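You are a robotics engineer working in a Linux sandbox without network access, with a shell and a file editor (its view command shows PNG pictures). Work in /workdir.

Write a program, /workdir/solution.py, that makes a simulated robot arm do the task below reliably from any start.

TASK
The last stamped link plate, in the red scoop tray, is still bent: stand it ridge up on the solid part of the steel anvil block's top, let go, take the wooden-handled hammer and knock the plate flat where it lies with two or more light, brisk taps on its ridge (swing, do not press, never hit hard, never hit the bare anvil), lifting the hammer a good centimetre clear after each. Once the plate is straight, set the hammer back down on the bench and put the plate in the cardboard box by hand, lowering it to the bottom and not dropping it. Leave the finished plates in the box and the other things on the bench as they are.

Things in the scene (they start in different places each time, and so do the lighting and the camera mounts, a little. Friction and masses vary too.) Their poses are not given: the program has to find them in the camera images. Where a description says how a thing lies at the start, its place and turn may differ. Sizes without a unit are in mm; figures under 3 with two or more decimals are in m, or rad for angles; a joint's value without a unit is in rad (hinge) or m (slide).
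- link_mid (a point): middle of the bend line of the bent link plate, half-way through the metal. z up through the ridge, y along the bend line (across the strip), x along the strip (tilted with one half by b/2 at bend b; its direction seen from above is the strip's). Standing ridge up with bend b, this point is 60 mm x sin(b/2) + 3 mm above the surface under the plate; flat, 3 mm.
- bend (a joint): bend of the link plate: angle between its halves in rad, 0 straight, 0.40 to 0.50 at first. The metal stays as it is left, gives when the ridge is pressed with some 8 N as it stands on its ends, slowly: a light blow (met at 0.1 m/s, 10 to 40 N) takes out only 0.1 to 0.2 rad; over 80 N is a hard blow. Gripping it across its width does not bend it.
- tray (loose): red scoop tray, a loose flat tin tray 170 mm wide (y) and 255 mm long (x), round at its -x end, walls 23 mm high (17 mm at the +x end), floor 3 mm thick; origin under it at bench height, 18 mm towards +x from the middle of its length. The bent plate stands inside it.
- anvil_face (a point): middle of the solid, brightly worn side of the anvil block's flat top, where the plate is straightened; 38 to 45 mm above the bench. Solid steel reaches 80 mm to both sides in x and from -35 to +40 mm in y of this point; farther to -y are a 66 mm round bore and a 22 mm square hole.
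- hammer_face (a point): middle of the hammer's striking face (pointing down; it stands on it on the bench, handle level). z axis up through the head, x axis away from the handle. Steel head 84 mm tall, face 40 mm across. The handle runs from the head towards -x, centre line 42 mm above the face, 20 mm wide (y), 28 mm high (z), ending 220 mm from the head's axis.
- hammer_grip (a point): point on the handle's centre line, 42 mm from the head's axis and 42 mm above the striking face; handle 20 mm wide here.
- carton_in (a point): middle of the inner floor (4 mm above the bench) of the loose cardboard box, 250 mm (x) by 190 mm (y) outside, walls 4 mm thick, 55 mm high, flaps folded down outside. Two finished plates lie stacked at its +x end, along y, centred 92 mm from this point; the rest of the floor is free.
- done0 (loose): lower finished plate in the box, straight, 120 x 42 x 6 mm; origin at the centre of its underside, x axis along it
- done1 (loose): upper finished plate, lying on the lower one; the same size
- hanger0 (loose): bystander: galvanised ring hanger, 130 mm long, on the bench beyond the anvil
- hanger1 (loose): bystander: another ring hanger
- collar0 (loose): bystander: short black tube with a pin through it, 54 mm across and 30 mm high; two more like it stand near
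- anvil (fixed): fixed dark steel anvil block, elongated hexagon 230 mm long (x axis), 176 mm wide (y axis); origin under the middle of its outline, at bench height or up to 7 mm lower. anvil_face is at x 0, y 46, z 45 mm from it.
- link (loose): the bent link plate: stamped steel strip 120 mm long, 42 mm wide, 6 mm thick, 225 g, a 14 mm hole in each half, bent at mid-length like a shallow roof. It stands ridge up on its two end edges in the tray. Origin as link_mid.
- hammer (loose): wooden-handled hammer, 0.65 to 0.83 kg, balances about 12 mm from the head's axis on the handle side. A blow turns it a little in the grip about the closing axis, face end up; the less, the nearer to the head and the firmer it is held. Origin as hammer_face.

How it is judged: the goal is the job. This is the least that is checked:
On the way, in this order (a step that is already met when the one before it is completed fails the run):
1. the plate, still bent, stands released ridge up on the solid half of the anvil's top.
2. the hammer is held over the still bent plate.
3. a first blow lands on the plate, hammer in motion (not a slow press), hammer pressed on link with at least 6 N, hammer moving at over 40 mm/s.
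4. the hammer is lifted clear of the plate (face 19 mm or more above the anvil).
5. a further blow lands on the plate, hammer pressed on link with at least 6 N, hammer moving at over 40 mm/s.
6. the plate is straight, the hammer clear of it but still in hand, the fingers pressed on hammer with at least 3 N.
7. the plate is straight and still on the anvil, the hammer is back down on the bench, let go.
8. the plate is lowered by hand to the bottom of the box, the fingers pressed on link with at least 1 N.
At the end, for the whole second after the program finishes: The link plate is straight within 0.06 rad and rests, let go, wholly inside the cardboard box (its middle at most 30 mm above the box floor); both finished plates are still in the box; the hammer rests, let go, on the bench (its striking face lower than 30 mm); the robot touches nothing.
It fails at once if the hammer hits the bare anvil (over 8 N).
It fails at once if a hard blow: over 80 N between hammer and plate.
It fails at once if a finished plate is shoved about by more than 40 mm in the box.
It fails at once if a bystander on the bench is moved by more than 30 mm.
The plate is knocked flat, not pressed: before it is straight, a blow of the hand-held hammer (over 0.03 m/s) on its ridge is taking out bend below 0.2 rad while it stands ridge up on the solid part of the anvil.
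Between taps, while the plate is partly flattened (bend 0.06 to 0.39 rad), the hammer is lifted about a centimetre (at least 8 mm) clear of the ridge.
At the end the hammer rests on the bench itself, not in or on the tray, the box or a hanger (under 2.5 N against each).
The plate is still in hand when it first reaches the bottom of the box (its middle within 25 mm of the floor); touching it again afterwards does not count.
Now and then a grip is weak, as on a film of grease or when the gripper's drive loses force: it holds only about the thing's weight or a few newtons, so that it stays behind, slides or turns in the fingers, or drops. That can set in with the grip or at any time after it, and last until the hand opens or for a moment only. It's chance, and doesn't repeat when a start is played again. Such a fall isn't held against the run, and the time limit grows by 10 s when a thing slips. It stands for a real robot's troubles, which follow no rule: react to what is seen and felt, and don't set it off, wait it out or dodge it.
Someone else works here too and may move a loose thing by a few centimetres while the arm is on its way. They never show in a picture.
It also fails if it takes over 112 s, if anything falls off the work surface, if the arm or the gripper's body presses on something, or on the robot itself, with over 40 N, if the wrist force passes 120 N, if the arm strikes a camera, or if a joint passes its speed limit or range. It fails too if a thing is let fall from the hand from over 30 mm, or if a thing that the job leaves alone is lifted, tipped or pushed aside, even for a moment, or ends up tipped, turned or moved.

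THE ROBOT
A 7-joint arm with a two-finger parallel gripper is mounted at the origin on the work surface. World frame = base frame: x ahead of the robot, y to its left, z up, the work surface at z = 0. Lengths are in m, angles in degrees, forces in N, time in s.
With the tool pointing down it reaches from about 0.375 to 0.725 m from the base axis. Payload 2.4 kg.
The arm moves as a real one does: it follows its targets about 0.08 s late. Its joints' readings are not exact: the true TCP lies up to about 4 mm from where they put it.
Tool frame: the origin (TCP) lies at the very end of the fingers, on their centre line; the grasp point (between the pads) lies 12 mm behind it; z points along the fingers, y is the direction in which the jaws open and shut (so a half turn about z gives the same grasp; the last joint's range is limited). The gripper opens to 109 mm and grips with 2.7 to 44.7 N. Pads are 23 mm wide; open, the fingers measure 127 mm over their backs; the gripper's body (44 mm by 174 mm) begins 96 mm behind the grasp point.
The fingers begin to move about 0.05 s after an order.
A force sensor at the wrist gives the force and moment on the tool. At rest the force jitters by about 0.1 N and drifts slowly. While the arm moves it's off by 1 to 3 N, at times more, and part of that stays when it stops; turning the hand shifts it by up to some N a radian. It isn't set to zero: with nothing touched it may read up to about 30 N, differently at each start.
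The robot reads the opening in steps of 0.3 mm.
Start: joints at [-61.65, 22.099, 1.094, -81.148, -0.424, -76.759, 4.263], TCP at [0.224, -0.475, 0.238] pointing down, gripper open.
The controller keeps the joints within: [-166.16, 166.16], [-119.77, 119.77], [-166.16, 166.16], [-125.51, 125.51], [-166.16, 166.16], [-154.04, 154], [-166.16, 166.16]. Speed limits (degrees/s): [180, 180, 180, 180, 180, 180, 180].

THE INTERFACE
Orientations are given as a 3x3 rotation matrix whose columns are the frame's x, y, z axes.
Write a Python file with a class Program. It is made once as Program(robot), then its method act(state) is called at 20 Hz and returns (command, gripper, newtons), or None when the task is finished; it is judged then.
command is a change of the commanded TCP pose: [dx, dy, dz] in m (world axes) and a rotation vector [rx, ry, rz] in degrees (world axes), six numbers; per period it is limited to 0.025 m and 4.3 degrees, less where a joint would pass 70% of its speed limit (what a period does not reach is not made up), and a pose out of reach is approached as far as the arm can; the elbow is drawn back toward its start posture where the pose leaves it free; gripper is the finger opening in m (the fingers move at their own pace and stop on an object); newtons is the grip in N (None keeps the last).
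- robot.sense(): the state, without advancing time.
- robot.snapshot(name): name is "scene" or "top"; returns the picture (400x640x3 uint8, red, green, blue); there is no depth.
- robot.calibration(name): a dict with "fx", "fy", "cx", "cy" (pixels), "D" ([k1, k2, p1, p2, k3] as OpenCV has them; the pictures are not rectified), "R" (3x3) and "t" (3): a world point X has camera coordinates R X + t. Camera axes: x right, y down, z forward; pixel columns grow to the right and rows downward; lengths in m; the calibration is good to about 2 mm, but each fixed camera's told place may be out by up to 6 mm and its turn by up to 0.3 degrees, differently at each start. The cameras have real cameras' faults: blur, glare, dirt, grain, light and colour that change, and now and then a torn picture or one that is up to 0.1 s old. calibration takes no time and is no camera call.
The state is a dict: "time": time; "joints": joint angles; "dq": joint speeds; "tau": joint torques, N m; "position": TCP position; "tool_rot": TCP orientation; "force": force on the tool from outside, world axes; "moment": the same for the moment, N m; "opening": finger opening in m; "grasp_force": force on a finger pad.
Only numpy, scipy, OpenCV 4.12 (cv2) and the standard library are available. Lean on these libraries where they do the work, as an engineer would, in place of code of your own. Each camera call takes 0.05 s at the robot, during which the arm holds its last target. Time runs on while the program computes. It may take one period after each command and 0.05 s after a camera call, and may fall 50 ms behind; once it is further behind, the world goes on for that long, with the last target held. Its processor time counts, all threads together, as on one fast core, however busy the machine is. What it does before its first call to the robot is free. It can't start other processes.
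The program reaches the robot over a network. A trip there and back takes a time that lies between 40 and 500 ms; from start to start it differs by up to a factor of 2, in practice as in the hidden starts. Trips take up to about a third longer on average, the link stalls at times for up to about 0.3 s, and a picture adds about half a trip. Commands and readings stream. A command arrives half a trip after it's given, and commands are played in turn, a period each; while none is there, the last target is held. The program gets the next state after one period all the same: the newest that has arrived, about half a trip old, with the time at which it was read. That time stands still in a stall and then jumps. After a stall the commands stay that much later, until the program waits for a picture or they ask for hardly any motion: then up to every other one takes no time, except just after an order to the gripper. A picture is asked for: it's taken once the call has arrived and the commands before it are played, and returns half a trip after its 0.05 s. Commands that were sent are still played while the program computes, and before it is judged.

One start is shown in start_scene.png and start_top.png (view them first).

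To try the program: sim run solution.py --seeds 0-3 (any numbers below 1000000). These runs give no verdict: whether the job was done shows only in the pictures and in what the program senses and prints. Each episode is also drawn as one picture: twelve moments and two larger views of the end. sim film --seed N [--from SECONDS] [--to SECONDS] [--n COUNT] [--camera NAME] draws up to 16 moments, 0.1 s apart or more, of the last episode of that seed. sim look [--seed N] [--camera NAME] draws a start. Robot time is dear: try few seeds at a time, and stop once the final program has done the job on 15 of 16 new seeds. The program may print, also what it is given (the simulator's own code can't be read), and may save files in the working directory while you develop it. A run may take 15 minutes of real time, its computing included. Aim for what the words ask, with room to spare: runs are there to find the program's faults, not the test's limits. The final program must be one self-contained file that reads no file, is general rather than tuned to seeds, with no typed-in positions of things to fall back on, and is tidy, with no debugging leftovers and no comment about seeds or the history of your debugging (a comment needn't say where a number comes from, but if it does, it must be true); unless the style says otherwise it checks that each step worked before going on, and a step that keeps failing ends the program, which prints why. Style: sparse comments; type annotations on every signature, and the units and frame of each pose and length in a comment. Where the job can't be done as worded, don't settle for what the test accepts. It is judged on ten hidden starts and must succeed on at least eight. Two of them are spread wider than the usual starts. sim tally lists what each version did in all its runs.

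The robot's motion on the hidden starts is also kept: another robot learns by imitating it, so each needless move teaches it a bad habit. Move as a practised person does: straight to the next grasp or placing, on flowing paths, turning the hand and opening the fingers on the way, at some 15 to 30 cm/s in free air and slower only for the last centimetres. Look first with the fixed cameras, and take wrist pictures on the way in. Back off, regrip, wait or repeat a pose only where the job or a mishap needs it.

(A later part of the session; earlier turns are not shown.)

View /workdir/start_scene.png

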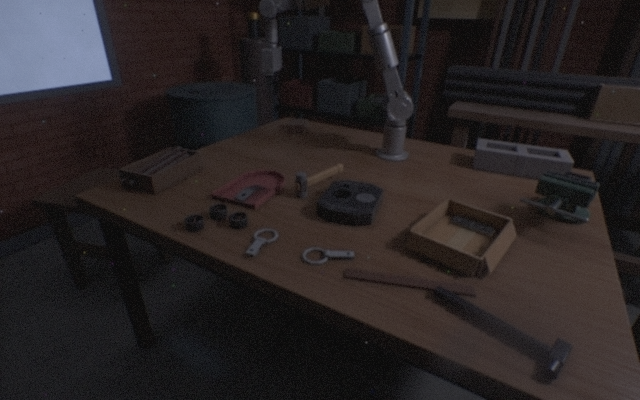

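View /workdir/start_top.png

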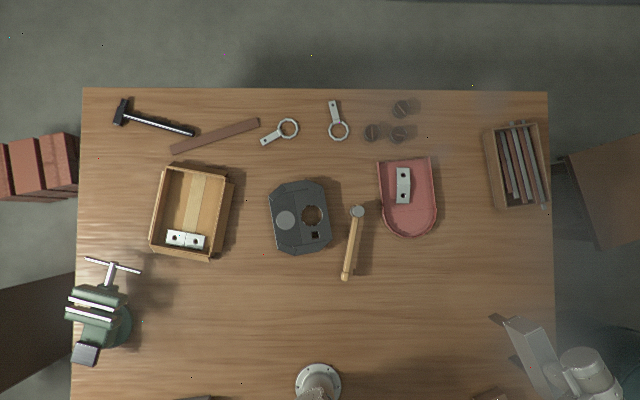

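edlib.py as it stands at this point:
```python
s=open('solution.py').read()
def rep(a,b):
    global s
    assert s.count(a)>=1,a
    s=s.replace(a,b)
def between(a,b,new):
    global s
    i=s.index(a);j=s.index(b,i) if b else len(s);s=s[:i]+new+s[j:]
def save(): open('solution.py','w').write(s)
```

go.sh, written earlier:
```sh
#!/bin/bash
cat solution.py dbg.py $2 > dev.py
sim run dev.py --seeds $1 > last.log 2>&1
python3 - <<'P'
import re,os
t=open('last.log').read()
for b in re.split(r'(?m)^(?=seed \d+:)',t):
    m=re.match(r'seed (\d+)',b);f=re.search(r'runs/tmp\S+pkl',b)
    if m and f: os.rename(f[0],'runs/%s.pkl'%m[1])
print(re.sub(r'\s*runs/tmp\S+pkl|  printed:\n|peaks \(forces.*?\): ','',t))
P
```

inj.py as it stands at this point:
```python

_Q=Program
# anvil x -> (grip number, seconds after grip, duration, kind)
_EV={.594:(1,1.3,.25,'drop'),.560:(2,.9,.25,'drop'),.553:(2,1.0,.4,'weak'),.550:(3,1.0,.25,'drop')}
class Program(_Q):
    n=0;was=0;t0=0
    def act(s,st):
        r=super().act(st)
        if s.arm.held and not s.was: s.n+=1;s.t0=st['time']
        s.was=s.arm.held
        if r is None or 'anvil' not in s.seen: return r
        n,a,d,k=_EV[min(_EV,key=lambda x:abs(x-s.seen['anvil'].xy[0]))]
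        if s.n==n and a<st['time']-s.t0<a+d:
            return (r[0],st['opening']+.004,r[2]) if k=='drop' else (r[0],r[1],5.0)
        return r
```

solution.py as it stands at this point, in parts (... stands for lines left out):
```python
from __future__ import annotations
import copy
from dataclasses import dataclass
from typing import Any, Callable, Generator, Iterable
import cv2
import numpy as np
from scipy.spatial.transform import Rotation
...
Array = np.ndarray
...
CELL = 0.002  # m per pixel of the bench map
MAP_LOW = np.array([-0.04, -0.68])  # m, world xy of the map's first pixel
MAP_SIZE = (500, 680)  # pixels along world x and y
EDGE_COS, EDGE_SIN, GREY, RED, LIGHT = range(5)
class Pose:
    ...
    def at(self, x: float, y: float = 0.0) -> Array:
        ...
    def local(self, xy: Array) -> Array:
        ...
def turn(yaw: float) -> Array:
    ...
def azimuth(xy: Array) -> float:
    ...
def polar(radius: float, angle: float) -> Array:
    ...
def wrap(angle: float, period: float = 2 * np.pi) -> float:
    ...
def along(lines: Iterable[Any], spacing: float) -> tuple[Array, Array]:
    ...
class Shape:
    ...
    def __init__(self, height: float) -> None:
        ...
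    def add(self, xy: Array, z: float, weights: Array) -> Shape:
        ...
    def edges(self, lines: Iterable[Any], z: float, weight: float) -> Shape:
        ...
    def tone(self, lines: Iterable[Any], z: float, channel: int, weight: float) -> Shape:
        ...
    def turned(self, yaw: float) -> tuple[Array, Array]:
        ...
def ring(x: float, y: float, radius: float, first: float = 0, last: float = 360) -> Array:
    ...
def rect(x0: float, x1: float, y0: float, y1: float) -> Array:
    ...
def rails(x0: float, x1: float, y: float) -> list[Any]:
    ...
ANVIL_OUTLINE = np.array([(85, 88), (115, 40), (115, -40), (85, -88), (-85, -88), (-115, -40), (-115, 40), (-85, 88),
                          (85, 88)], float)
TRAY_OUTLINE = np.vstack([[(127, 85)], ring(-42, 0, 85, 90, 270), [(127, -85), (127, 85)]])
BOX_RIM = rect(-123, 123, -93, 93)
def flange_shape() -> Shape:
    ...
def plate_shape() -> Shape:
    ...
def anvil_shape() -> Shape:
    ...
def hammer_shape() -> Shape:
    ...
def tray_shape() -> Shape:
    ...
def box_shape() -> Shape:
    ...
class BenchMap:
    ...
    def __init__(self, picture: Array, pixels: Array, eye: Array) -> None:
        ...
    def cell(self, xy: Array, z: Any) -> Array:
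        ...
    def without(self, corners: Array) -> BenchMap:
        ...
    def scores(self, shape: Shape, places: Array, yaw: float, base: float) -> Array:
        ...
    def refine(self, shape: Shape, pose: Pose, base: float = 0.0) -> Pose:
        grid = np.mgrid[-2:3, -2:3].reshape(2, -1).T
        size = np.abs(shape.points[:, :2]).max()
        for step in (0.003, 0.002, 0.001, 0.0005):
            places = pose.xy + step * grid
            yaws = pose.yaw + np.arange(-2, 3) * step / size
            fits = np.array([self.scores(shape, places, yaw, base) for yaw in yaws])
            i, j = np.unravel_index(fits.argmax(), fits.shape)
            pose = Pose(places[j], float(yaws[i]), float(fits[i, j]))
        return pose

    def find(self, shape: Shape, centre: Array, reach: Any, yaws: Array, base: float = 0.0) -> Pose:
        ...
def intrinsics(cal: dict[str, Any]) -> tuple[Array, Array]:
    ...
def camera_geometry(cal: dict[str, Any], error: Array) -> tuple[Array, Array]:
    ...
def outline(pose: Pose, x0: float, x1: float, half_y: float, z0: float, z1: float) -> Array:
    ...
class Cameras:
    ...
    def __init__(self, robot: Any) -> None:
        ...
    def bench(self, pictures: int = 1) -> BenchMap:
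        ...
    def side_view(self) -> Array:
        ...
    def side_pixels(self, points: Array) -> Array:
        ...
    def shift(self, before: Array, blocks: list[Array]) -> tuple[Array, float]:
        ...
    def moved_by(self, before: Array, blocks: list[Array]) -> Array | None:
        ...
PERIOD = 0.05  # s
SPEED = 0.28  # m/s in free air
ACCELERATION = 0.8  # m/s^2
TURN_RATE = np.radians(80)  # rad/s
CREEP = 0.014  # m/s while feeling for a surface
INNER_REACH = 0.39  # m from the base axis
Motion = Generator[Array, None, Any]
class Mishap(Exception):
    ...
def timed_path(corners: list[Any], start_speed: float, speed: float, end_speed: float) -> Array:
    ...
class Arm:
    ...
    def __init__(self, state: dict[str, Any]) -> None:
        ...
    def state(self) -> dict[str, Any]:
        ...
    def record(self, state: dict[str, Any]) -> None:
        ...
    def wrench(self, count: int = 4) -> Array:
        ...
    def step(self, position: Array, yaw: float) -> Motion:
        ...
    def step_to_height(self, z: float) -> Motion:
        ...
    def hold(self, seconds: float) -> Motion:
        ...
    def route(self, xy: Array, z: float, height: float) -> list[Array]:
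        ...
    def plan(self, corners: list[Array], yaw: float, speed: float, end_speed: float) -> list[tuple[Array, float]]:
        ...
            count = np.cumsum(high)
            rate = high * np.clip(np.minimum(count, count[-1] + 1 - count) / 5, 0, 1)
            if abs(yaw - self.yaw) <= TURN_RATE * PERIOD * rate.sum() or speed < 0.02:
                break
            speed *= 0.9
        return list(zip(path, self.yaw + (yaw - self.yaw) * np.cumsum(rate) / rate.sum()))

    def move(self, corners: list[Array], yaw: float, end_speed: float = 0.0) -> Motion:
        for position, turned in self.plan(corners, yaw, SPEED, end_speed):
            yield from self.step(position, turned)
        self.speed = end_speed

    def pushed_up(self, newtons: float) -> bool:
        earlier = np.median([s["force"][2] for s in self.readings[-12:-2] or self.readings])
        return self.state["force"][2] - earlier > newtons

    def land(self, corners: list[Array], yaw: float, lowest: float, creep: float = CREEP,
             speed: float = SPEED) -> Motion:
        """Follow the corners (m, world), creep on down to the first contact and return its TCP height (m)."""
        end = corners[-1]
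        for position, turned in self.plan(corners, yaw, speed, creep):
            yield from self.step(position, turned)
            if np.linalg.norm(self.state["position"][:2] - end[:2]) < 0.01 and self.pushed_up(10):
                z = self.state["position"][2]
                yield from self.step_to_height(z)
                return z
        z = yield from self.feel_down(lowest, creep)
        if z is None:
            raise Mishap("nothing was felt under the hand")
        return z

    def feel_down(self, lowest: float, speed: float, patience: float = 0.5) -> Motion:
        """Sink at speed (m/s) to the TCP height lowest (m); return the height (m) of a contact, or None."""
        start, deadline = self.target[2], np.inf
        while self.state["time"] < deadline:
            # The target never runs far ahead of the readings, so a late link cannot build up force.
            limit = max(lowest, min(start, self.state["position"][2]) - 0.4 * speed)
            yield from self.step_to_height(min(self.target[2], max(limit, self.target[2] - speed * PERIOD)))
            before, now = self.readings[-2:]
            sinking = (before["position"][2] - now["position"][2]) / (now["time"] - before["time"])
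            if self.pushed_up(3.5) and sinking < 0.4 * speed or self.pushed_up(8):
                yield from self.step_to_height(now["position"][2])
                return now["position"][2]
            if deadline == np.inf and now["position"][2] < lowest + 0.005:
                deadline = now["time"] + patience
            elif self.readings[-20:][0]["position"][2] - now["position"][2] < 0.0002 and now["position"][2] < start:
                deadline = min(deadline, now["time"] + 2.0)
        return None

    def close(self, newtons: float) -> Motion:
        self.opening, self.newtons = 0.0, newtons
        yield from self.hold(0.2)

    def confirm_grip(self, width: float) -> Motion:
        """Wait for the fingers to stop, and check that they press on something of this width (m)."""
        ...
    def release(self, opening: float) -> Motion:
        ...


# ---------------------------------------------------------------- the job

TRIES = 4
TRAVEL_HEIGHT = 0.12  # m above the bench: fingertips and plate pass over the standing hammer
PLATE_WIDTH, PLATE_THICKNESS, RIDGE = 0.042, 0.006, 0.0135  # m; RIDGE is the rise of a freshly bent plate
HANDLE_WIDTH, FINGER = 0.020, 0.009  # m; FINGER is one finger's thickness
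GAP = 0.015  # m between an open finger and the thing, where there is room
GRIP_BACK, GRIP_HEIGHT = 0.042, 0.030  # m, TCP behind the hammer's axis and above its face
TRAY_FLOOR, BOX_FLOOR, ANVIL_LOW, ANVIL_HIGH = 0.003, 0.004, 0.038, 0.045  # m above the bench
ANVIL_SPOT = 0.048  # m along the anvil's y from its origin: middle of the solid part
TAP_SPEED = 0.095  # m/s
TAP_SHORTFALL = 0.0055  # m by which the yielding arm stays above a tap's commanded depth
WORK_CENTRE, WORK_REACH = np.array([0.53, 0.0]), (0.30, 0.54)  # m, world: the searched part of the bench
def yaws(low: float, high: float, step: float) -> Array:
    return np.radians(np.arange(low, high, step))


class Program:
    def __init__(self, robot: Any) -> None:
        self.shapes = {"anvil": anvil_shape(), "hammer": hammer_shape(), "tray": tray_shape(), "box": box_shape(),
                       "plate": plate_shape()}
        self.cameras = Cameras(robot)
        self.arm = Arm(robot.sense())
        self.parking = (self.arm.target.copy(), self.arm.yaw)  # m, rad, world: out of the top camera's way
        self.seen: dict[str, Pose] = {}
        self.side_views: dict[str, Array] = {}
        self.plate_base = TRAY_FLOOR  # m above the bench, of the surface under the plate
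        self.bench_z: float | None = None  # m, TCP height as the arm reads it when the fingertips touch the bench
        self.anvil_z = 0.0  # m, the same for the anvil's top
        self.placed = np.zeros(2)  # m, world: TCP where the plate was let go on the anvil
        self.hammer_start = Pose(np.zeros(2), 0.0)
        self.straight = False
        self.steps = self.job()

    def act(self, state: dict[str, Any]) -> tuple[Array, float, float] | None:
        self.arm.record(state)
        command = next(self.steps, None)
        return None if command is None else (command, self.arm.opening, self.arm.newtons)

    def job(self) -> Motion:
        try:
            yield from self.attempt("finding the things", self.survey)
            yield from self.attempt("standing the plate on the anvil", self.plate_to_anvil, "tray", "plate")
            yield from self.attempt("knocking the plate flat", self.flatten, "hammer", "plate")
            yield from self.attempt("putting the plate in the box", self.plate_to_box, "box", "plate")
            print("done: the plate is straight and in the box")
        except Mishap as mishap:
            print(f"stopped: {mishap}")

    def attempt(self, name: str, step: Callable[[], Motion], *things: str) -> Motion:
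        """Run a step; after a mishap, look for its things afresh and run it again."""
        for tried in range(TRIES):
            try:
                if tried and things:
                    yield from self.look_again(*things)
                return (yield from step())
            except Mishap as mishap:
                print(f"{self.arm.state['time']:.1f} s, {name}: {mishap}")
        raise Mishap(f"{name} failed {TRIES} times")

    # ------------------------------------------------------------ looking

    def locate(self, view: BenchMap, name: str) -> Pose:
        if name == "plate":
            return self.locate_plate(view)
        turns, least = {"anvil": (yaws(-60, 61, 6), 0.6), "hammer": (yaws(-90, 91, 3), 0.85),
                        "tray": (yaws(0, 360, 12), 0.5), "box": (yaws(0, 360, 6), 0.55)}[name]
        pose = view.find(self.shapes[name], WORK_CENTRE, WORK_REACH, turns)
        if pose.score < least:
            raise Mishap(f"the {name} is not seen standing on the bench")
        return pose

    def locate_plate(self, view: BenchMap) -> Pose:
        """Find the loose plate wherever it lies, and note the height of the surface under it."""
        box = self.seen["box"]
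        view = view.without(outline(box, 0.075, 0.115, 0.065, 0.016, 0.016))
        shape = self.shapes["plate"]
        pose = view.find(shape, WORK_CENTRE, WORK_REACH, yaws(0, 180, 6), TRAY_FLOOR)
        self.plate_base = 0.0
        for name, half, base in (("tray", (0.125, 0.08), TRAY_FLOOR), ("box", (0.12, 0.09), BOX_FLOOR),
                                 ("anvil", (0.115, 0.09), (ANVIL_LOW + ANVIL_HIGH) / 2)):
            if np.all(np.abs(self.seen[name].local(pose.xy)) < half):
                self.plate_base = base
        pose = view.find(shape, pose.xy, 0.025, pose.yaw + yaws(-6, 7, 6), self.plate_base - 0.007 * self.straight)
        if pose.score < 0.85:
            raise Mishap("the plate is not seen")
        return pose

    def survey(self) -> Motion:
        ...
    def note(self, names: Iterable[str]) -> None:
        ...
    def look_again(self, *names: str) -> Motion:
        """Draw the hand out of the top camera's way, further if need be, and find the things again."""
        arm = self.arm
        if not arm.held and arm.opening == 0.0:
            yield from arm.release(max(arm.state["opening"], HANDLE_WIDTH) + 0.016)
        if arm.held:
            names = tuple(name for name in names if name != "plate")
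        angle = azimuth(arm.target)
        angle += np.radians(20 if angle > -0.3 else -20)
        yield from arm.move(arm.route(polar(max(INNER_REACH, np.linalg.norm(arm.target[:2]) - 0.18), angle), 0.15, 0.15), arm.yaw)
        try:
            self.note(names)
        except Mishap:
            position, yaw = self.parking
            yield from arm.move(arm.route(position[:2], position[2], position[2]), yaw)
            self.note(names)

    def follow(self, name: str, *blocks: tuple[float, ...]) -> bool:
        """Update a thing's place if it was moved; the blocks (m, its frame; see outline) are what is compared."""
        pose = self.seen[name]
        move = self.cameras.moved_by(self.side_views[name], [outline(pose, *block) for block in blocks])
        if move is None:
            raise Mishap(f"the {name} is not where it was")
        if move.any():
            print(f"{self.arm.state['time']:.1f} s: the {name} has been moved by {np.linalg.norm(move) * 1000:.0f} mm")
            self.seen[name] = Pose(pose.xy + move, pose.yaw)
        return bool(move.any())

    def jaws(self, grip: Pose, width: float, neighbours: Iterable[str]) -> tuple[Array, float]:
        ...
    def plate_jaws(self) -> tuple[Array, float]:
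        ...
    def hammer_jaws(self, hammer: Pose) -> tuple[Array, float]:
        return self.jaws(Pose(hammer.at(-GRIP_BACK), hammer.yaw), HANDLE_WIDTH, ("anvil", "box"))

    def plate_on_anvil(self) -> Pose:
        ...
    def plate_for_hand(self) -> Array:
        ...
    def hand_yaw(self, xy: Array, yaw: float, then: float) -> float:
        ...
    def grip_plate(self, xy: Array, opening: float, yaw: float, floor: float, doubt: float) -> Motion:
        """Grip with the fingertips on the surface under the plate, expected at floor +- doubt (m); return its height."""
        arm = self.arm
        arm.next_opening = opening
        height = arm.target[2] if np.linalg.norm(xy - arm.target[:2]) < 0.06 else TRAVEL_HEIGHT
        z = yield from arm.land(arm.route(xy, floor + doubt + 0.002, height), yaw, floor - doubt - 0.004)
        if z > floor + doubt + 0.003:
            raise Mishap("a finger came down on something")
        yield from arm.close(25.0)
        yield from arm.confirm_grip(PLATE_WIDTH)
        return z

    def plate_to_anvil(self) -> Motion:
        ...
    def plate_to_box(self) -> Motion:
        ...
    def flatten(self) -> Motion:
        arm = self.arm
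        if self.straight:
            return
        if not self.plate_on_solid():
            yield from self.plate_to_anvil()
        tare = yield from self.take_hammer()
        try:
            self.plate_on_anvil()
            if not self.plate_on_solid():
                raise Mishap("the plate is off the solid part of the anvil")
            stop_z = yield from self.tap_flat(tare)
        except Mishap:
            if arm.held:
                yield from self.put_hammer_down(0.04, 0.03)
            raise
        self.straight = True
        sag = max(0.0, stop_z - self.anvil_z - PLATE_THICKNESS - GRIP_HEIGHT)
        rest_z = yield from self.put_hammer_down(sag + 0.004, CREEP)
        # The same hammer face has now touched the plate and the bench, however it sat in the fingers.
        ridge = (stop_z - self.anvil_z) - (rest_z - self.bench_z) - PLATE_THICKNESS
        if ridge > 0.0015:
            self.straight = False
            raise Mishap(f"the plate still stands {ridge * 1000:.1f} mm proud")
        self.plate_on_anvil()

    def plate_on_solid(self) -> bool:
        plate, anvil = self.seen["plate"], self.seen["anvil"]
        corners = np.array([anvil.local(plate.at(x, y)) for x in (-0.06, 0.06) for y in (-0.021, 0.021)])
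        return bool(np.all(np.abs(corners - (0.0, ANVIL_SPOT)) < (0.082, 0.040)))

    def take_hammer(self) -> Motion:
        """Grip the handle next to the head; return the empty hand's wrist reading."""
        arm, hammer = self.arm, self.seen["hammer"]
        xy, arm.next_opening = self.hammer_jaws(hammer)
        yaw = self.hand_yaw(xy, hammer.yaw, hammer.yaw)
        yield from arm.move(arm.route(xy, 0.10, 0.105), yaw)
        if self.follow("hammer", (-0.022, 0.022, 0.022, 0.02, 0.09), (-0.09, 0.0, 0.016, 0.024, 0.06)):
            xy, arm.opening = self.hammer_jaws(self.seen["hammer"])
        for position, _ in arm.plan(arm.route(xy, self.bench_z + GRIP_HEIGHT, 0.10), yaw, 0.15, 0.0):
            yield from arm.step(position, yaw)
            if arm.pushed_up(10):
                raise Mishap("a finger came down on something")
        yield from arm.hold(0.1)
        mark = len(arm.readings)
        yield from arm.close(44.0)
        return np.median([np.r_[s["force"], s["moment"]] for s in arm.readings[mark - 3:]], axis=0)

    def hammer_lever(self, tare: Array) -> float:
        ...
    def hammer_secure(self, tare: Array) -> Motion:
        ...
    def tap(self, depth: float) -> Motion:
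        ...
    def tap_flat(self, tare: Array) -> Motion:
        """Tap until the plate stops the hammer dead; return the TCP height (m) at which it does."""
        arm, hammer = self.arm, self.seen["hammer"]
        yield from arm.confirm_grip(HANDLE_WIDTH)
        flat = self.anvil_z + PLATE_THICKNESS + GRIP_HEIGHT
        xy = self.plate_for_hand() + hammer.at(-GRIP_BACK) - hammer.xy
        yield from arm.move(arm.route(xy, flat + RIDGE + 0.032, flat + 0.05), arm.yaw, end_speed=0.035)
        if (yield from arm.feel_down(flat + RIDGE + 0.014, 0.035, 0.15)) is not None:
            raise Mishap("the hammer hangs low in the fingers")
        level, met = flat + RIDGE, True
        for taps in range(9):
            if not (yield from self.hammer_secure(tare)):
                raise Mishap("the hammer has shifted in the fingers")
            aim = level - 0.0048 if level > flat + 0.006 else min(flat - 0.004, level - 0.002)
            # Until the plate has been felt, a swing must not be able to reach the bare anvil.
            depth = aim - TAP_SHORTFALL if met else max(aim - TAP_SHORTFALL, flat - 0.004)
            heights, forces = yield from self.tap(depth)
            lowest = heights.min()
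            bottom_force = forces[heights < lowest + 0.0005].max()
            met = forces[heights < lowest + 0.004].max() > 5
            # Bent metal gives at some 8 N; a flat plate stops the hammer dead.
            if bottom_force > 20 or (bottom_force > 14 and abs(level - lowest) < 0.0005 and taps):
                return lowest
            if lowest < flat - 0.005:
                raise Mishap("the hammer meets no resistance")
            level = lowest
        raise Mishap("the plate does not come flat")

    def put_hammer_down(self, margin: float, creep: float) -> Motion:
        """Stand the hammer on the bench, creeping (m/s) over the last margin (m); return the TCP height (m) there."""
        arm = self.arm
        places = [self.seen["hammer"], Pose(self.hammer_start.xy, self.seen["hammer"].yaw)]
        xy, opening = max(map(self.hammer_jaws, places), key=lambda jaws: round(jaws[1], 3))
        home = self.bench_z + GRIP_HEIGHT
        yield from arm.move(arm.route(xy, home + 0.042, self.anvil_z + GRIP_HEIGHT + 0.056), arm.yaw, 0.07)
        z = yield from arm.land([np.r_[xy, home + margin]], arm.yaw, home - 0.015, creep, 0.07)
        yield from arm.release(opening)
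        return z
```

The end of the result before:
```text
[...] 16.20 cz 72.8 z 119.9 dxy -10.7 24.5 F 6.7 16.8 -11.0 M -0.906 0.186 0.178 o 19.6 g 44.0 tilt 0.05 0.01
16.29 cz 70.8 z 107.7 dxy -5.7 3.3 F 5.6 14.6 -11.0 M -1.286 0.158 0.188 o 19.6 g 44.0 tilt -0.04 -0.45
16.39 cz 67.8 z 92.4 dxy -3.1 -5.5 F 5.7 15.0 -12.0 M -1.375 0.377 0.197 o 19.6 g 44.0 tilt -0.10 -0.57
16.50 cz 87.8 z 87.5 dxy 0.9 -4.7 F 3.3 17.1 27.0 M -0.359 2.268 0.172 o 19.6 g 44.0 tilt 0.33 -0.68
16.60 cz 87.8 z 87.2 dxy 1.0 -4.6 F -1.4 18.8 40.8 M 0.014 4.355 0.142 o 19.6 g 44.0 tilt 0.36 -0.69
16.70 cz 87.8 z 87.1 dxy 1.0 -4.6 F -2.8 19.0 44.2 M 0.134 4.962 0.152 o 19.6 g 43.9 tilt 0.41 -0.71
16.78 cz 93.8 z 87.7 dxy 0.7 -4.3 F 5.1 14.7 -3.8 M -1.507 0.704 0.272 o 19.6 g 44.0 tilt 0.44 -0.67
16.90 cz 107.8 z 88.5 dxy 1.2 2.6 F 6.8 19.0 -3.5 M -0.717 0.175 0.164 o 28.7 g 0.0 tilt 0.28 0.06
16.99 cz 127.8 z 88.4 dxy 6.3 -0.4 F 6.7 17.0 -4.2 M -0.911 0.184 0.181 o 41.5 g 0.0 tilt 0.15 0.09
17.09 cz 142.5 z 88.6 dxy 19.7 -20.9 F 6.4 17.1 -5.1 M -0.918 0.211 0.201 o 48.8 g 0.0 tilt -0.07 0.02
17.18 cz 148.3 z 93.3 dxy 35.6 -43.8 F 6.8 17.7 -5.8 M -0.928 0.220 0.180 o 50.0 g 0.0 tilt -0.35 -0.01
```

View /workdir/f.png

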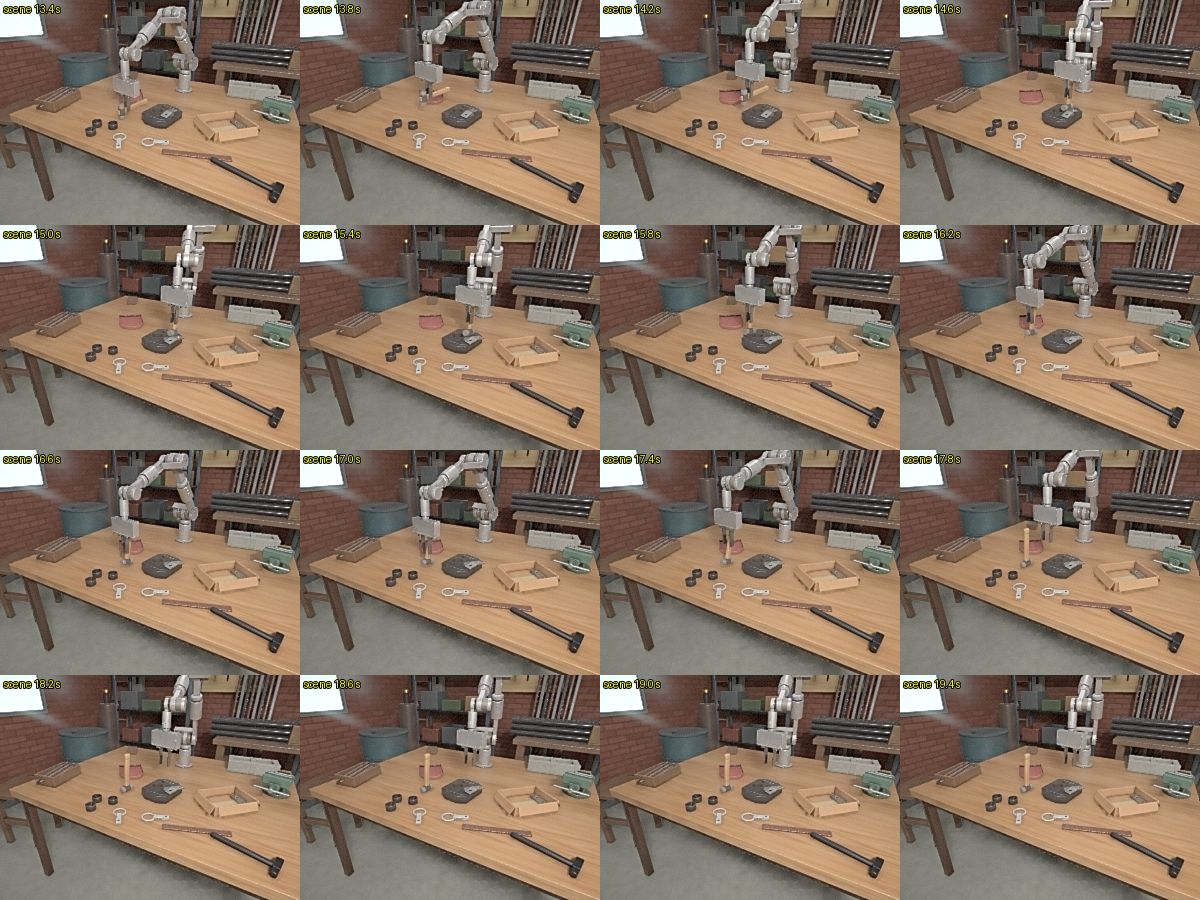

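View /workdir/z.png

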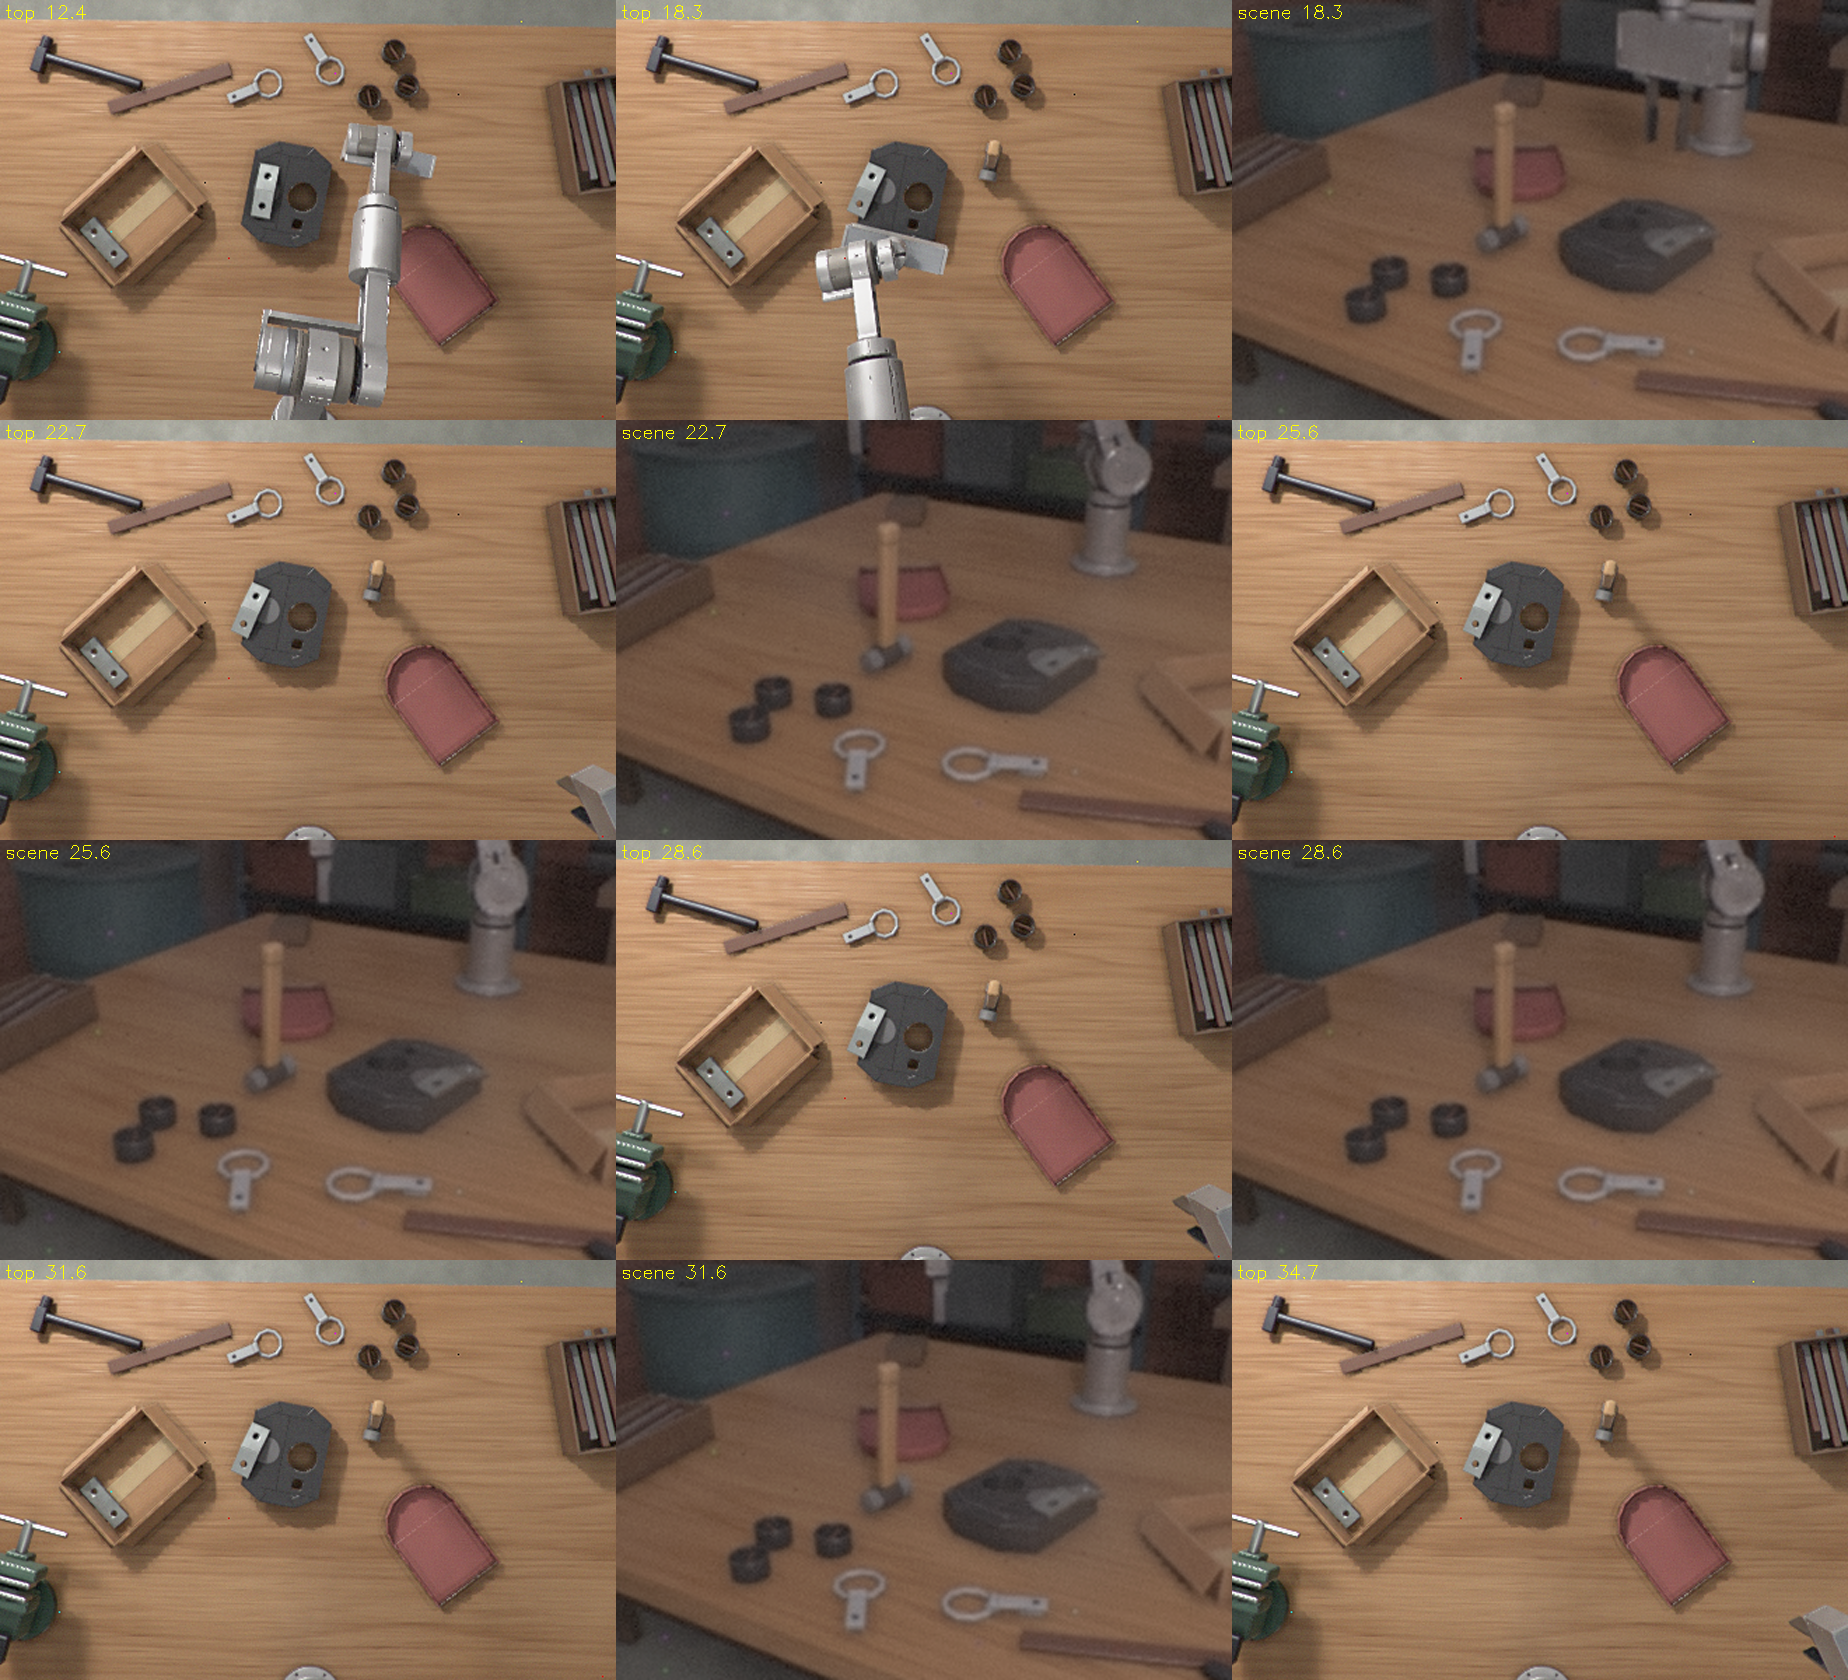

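```bash
cd /workdir; cat > ed4.py <<'E'
from edlib import *
between("    def move(self","    def feel_down",'''    def pushed_up(self, newtons: float) -> bool:
        earlier = np.median([s["force"][2] for s in self.readings[-12:-2] or self.readings])
        return self.state["force"][2] - earlier > newtons

    def approach(self, corners: list[Array], yaw: float, speed: float, end_speed: float) -> Motion:
        """Follow the corners (m, world); return the TCP height (m) of a contact on the way down, or None."""
        for position, turned in self.plan(corners, yaw, speed, end_speed):
            yield from self.step(position, turned)
            if np.linalg.norm(self.state["position"][:2] - corners[-1][:2]) < 0.01 and self.pushed_up(10):
                z = self.state["position"][2]
                yield from self.step_to_height(z)
                return z
        self.speed = end_speed
        return None

    def move(self, corners: list[Array], yaw: float, speed: float = SPEED, end_speed: float = 0.0) -> Motion:
        if (yield from self.approach(corners, yaw, speed, end_speed)) is not None:
            raise Mishap("the hand came down on something")

    def land(self, corners: list[Array], yaw: float, lowest: float, speed: float = SPEED,
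             creep: float = CREEP) -> Motion:
        """Follow the corners (m, world), creep on down to the first contact and return its TCP height (m)."""
        z = yield from self.approach(corners, yaw, speed, creep)
        if z is None:
            z = yield from self.feel_down(lowest, creep)
        if z is None:
            raise Mishap("nothing was felt under the hand")
        return z

''')
between("    def feel_down","    def close(",'''    def feel_down(self, lowest: float, speed: float, patience: float = 0.5) -> Motion:
        """Sink at speed (m/s) to the TCP height lowest (m); return the height (m) of a contact, or None."""
        start = self.target[2]
        deadline = self.state["time"] + 2 * (start - lowest) / speed + 2.0
        while self.state["time"] < deadline:
            # The target never runs far ahead of the readings, so a late link cannot build up force.
            limit = max(lowest, min(start, self.state["position"][2]) - 0.4 * speed)
            yield from self.step_to_height(min(self.target[2], max(limit, self.target[2] - speed * PERIOD)))
            before, now = self.readings[-2:]
            sinking = (before["position"][2] - now["position"][2]) / (now["time"] - before["time"])
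            if self.pushed_up(3.5) and sinking < 0.4 * speed or self.pushed_up(8):
                yield from self.step_to_height(now["position"][2])
                return now["position"][2]
            if now["position"][2] < lowest + 0.005:
                deadline = min(deadline, now["time"] + patience)
        return None

''')
between("    def job(self)","    # ------------------------------------------------------------ looking",'''    def job(self) -> Motion:
        try:
            yield from self.attempt("finding the things", self.survey, lambda: self.arm.hold(0.5))
            yield from self.attempt("standing the plate on the anvil", self.plate_to_anvil,
                                    lambda: self.look_again("tray", "plate"))
            yield from self.attempt("knocking the plate flat", self.flatten, self.recover_hammer)
            yield from self.attempt("putting the plate in the box", self.plate_to_box,
                                    lambda: self.look_again("box", "plate"))
            print("done: the plate is straight and in the box")
        except Mishap as mishap:
            print(f"stopped: {mishap}")

    def attempt(self, name: str, step: Callable[[], Motion], recover: Callable[[], Motion]) -> Motion:
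        for tried in range(TRIES):
            try:
                if tried:
                    yield from recover()
                return (yield from step())
            except Mishap as mishap:
                print(f"{self.arm.state['time']:.1f} s, {name}: {mishap}")
        raise Mishap(f"{name} failed {TRIES} times")

''')
between("        angle = azimuth(arm.target)\n","    def follow(",'''        if not np.allclose(arm.target, self.viewpoint):
            angle = azimuth(arm.target)
            angle += np.radians(20 if angle > -0.3 else -20)
            xy = polar(max(INNER_REACH, np.linalg.norm(arm.target[:2]) - 0.2), angle)
            yield from arm.move(arm.route(xy, 0.16, 0.16), arm.yaw)
            self.viewpoint = arm.target
        try:
            self.note(names)
        except Mishap:
            self.viewpoint, yaw = self.parking
            yield from arm.move(arm.route(self.viewpoint[:2], self.viewpoint[2], self.viewpoint[2]), yaw)
            self.note(names)

''')
rep("        self.seen: dict","        self.viewpoint = np.zeros(3)  # m, world: TCP at the last look after a mishap\n        self.seen: dict")
rep('''        return pose

    def locate_plate''','''        if name == "hammer" and self.on_anvil(pose):
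            return view.find(self.shapes[name], pose.xy, 0.02, pose.yaw + yaws(-3, 4, 3), ANVIL_HIGH)
        return pose

    def on_anvil(self, pose: Pose) -> bool:
        return cv2.pointPolygonTest(ANVIL_OUTLINE.astype(np.float32), 1000 * self.seen["anvil"].local(pose.xy), False) > 0

    def locate_plate''')
between("        self.plate_base = 0.0\n","        pose = view.find(shape, pose.xy",'''        self.plate_base = (ANVIL_LOW + ANVIL_HIGH) / 2 if self.on_anvil(pose) else 0.0
        for name, base in (("tray", TRAY_FLOOR), ("box", BOX_FLOOR)):
            if np.all(np.abs(self.seen[name].local(pose.xy)) < (0.12, 0.085)):
                self.plate_base = base
''')
rep("yaw, floor - doubt - 0.004)","yaw, floor - 0.012)")
rep('''expected at floor +- doubt (m); return its height."""''','''up to doubt (m) above floor (m); return its z."""''')
rep('''        tare = yield from self.take_hammer()
''','''        tare = yield from self.take_hammer(0.0)
''')
rep("yield from self.put_hammer_down(0.04, 0.03)","yield from self.put_hammer_down(None)")
rep("self.put_hammer_down(sag + 0.004, CREEP)","self.put_hammer_down(sag)")
rep('''    def plate_on_solid(self)''','''    def recover_hammer(self) -> Motion:
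        try:
            yield from self.look_again("hammer")
        except Mishap:
            if not self.straight:
                raise
            print("the hammer has fallen over and is left where it lies")
        else:
            if self.on_anvil(self.seen["hammer"]):
                yield from self.take_hammer(self.anvil_z - self.bench_z + 0.003)
                yield from self.arm.confirm_grip(HANDLE_WIDTH)
                yield from self.put_hammer_down(None)
                yield from self.look_again("hammer")
        yield from self.look_again("plate")

    def plate_on_solid(self)''')
between("    def take_hammer","        yield from arm.hold(0.1)",'''    def take_hammer(self, base: float) -> Motion:
        """Grip the handle of the hammer standing base (m) above the bench; return the empty hand's wrist reading."""
        arm, hammer = self.arm, self.seen["hammer"]
        xy, arm.next_opening = self.hammer_jaws(hammer)
        yaw = self.hand_yaw(xy, hammer.yaw, hammer.yaw)
        yield from arm.move(arm.route(xy, base + 0.10, base + 0.105), yaw)
        if self.follow("hammer", (-0.022, 0.022, 0.022, base + 0.02, base + 0.09),
                       (-0.09, 0.0, 0.016, base + 0.024, base + 0.06)):
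            xy, arm.opening = self.hammer_jaws(self.seen["hammer"])
        yield from arm.move(arm.route(xy, self.bench_z + base + GRIP_HEIGHT, base + 0.10), yaw, 0.15)
''')
rep('''HANDLE_WIDTH, ("anvil", "box"))''','''HANDLE_WIDTH,
                         ("box",) if self.on_anvil(hammer) else ("anvil", "box"))''')
between("        level, met = ","    def put_hammer_down",'''        level, misses = flat + RIDGE, 0
        for taps in range(9):
            if not (yield from self.hammer_secure(tare)):
                raise Mishap("the hammer has shifted in the fingers")
            aim = level - 0.0048 if level > flat + 0.006 else min(flat - 0.004, level - 0.002)
            # After a swing that met nothing, the next must not be able to reach the bare anvil.
            depth = max(aim - TAP_SHORTFALL, flat - 0.005) if misses else aim - TAP_SHORTFALL
            heights, forces = yield from self.tap(depth)
            lowest = heights.min()
            force = forces[heights < lowest + 0.0005].max()
            # Bent metal gives at some 8 N; a flat plate stops the hammer dead.
            if force > 20 and lowest < flat + 0.008 or force > 14 and taps and abs(level - lowest) < 0.0005:
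                return lowest
            misses = 0 if forces[heights < lowest + 0.004].max() > 5 else misses + 1
            if misses > 3 or lowest < self.bench_z + ANVIL_LOW + GRIP_HEIGHT + 0.002:
                raise Mishap("the hammer meets no resistance")
            level = min(level, lowest) if misses else lowest
        raise Mishap("the plate does not come flat")

''')
between("    def put_hammer_down",None,'''    def put_hammer_down(self, sag: float | None) -> Motion:
        """Stand the hammer, which hangs sag (m; None if unknown) low, on the bench; return the TCP height (m) there."""
        arm, hammer = self.arm, self.seen["hammer"]
        places = [Pose(self.hammer_start.xy, hammer.yaw)]
        if not self.on_anvil(hammer):
            places.insert(0, hammer)
        xy, opening = max(map(self.hammer_jaws, places), key=lambda jaws: round(jaws[1], 3))
        home, high = self.bench_z + GRIP_HEIGHT, self.anvil_z + GRIP_HEIGHT + 0.056
        if sag is None:
            z = yield from arm.land(arm.route(xy, home + 0.075, high + 0.03), arm.yaw, home - 0.015, creep=0.03)
        else:
            z = yield from arm.approach(arm.route(xy, home + 0.042, high), arm.yaw, SPEED, 0.07)
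            if z is None:
                z = yield from arm.land([np.r_[xy, home + sag + 0.004]], arm.yaw, home - 0.015, 0.07)
        if z > home + 0.012:
            # Turned in the fingers: grip loosely and draw the handle back and down, which tips it onto its face.
            arm.newtons, arm.held = 3.0, 0.0
            yield from arm.hold(0.2)
            back = -polar(z - self.bench_z + 0.012, hammer.yaw)
            yield from arm.move([np.r_[xy + 0.75 * back, z], np.r_[xy + 1.15 * back, home + 0.004]], arm.yaw, 0.06)
            arm.newtons = 20.0
        yield from arm.release(opening)
        return z
''')
rep("arm.yaw, end_speed=0.035)","arm.yaw, end_speed=0.035)")
save()
E
python3 ed4.py; sed -i "s/_EV=.*/_EV={.594:(2,3.2,.3,'drop'),.560:(2,.55,.3,'weak'),.553:(2,1.0,.4,'weak'),.550:(2,3.6,9,'weak3')}/; s/(r\[0\],r\[1\],5.0)/(r[0],r[1],min(r[2],5.0 if k=='weak' else 3.0))/" inj.py; ./go.sh 4,7,12,14 inj.py
```

```text
seed 4: ran (33.21 s, 0.4 s of it while the program computed)
  {'wrist_N': 29.05, 'joint_speed': 0.61}
    done: the plate is straight and in the box
    a(0.594,0.080,-0|1.14) t(0.552,0.373,239|1.11) b(0.604,-0.378,110|1.04) h(0.580,-0.093,-20|1.27) p(0.570,0.349,62|1.48) sh-1,-2|0.98 @7.1 land3.9 @10.6 land40.3 sh-0,0|0.98 onanvil(-1,-1,-1|1.57) L31 TAP[3.2>7.9 F13/15] L32 TAP[-2.4>9.5 F30/32] L28 TAP[-0.8>9.9 F34/34] @21.5 land44.0 onanvil(3,-1,-1|1.61) @25.8 land40.0 sh0,-0|0.88 @30.7 land5.4
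seed 7: ran (34.19 s, 0.86 s of it while the program computed)
  {'wrist_N': 47.08, 'joint_speed': 0.45}
    21.9 s, knocking the plate flat: the hammer hangs low in the fingers
    26.2 s, knocking the plate flat: the hammer is not seen standing on the bench
    28.9 s, knocking the plate flat: the hammer is not seen standing on the bench
    31.4 s, knocking the plate flat: the hammer is not seen standing on the bench
    stopped: knocking the plate flat failed 4 times
    a(0.560,0.197,-10|1.12) t(0.393,-0.421,116|1.00) b(0.394,0.484,13|0.88) h(0.625,-0.153,11|1.28) p(0.369,-0.414,120|1.44) sh4,1|0.90 @4.5 land4.1 @9.6 land39.3 sh0,-0|0.96 onanvil(-2,2,-0|1.59) @19.1 land86.5
seed 12: ran (35.69 s, 0.82 s of it while the program computed)
  {'wrist_N': 41.53, 'joint_speed': 0.57}
    20.2 s, knocking the plate flat: the hammer hangs low in the fingers
    26.1 s, knocking the plate flat: the hammer is not seen standing on the bench
    29.4 s, knocking the plate flat: the hammer is not seen standing on the bench
    32.6 s, knocking the plate flat: the hammer is not seen standing on the bench
    stopped: knocking the plate flat failed 4 times
    a(0.553,0.060,-10|1.14) t(0.362,-0.281,217|0.98) b(0.497,0.411,133|0.93) h(0.667,-0.153,-13|1.20) p(0.387,-0.265,3|1.56) sh-3,-0|0.99 @5.4 land3.8 @9.2 land45.2 sh-0,0|0.98 onanvil(-3,-1,0|1.63) @17.5 land86.1
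seed 14: ran (42.42 s, 0.63 s of it while the program computed)
  {'wrist_N': 26.54, 'joint_speed': 0.51}
    17.9 s, knocking the plate flat: it slipped out of the fingers
    25.5 s, knocking the plate flat: no firm grip (1 mm, 0 N)
    33.1 s, knocking the plate flat: no firm grip (1 mm, 0 N)
    40.9 s, knocking the plate flat: no firm grip (1 mm, 0 N)
    stopped: knocking the plate flat failed 4 times
    a(0.550,0.151,4|1.10) t(0.414,-0.307,75|0.98) b(0.510,0.393,188|0.85) h(0.514,-0.025,-6|1.34) p(0.408,-0.293,87|1.50) sh2,3|0.95 @4.9 land4.0 @9.1 land41.8 sh2,0|0.95 onanvil(1,8,0|1.62) L35 TAP[3.2>7.5 F9/16] L19 TAP[-2.8>1.6 F3/14] L10 L3 L-6 L-7 L-5 L-6 L-3 L-2 h(0.396,0.148,59|0.93) p(0.548,0.206,5|1.64) sh1,2|0.97 onanvil(3,8,0|1.62) h(0.393,0.144,59|0.93) p(0.548,0.206,5|1.63) sh-1,-2|0.96 onanvil(3,8,0|1.63) h(0.393,0.144,59|0.93) p(0.548,0.206,5|1.65) sh-1,-2|0.97 onanvil(3,8,0|1.64)
seed 4 drawn, picture: /workdir/pics/film_51_4.png
seed 7 drawn, picture: /workdir/pics/film_51_7.png
seed 12 drawn, picture: /workdir/pics/film_51_12.png
seed 14 drawn, picture: /workdir/pics/film_51_14.png
4 run
```

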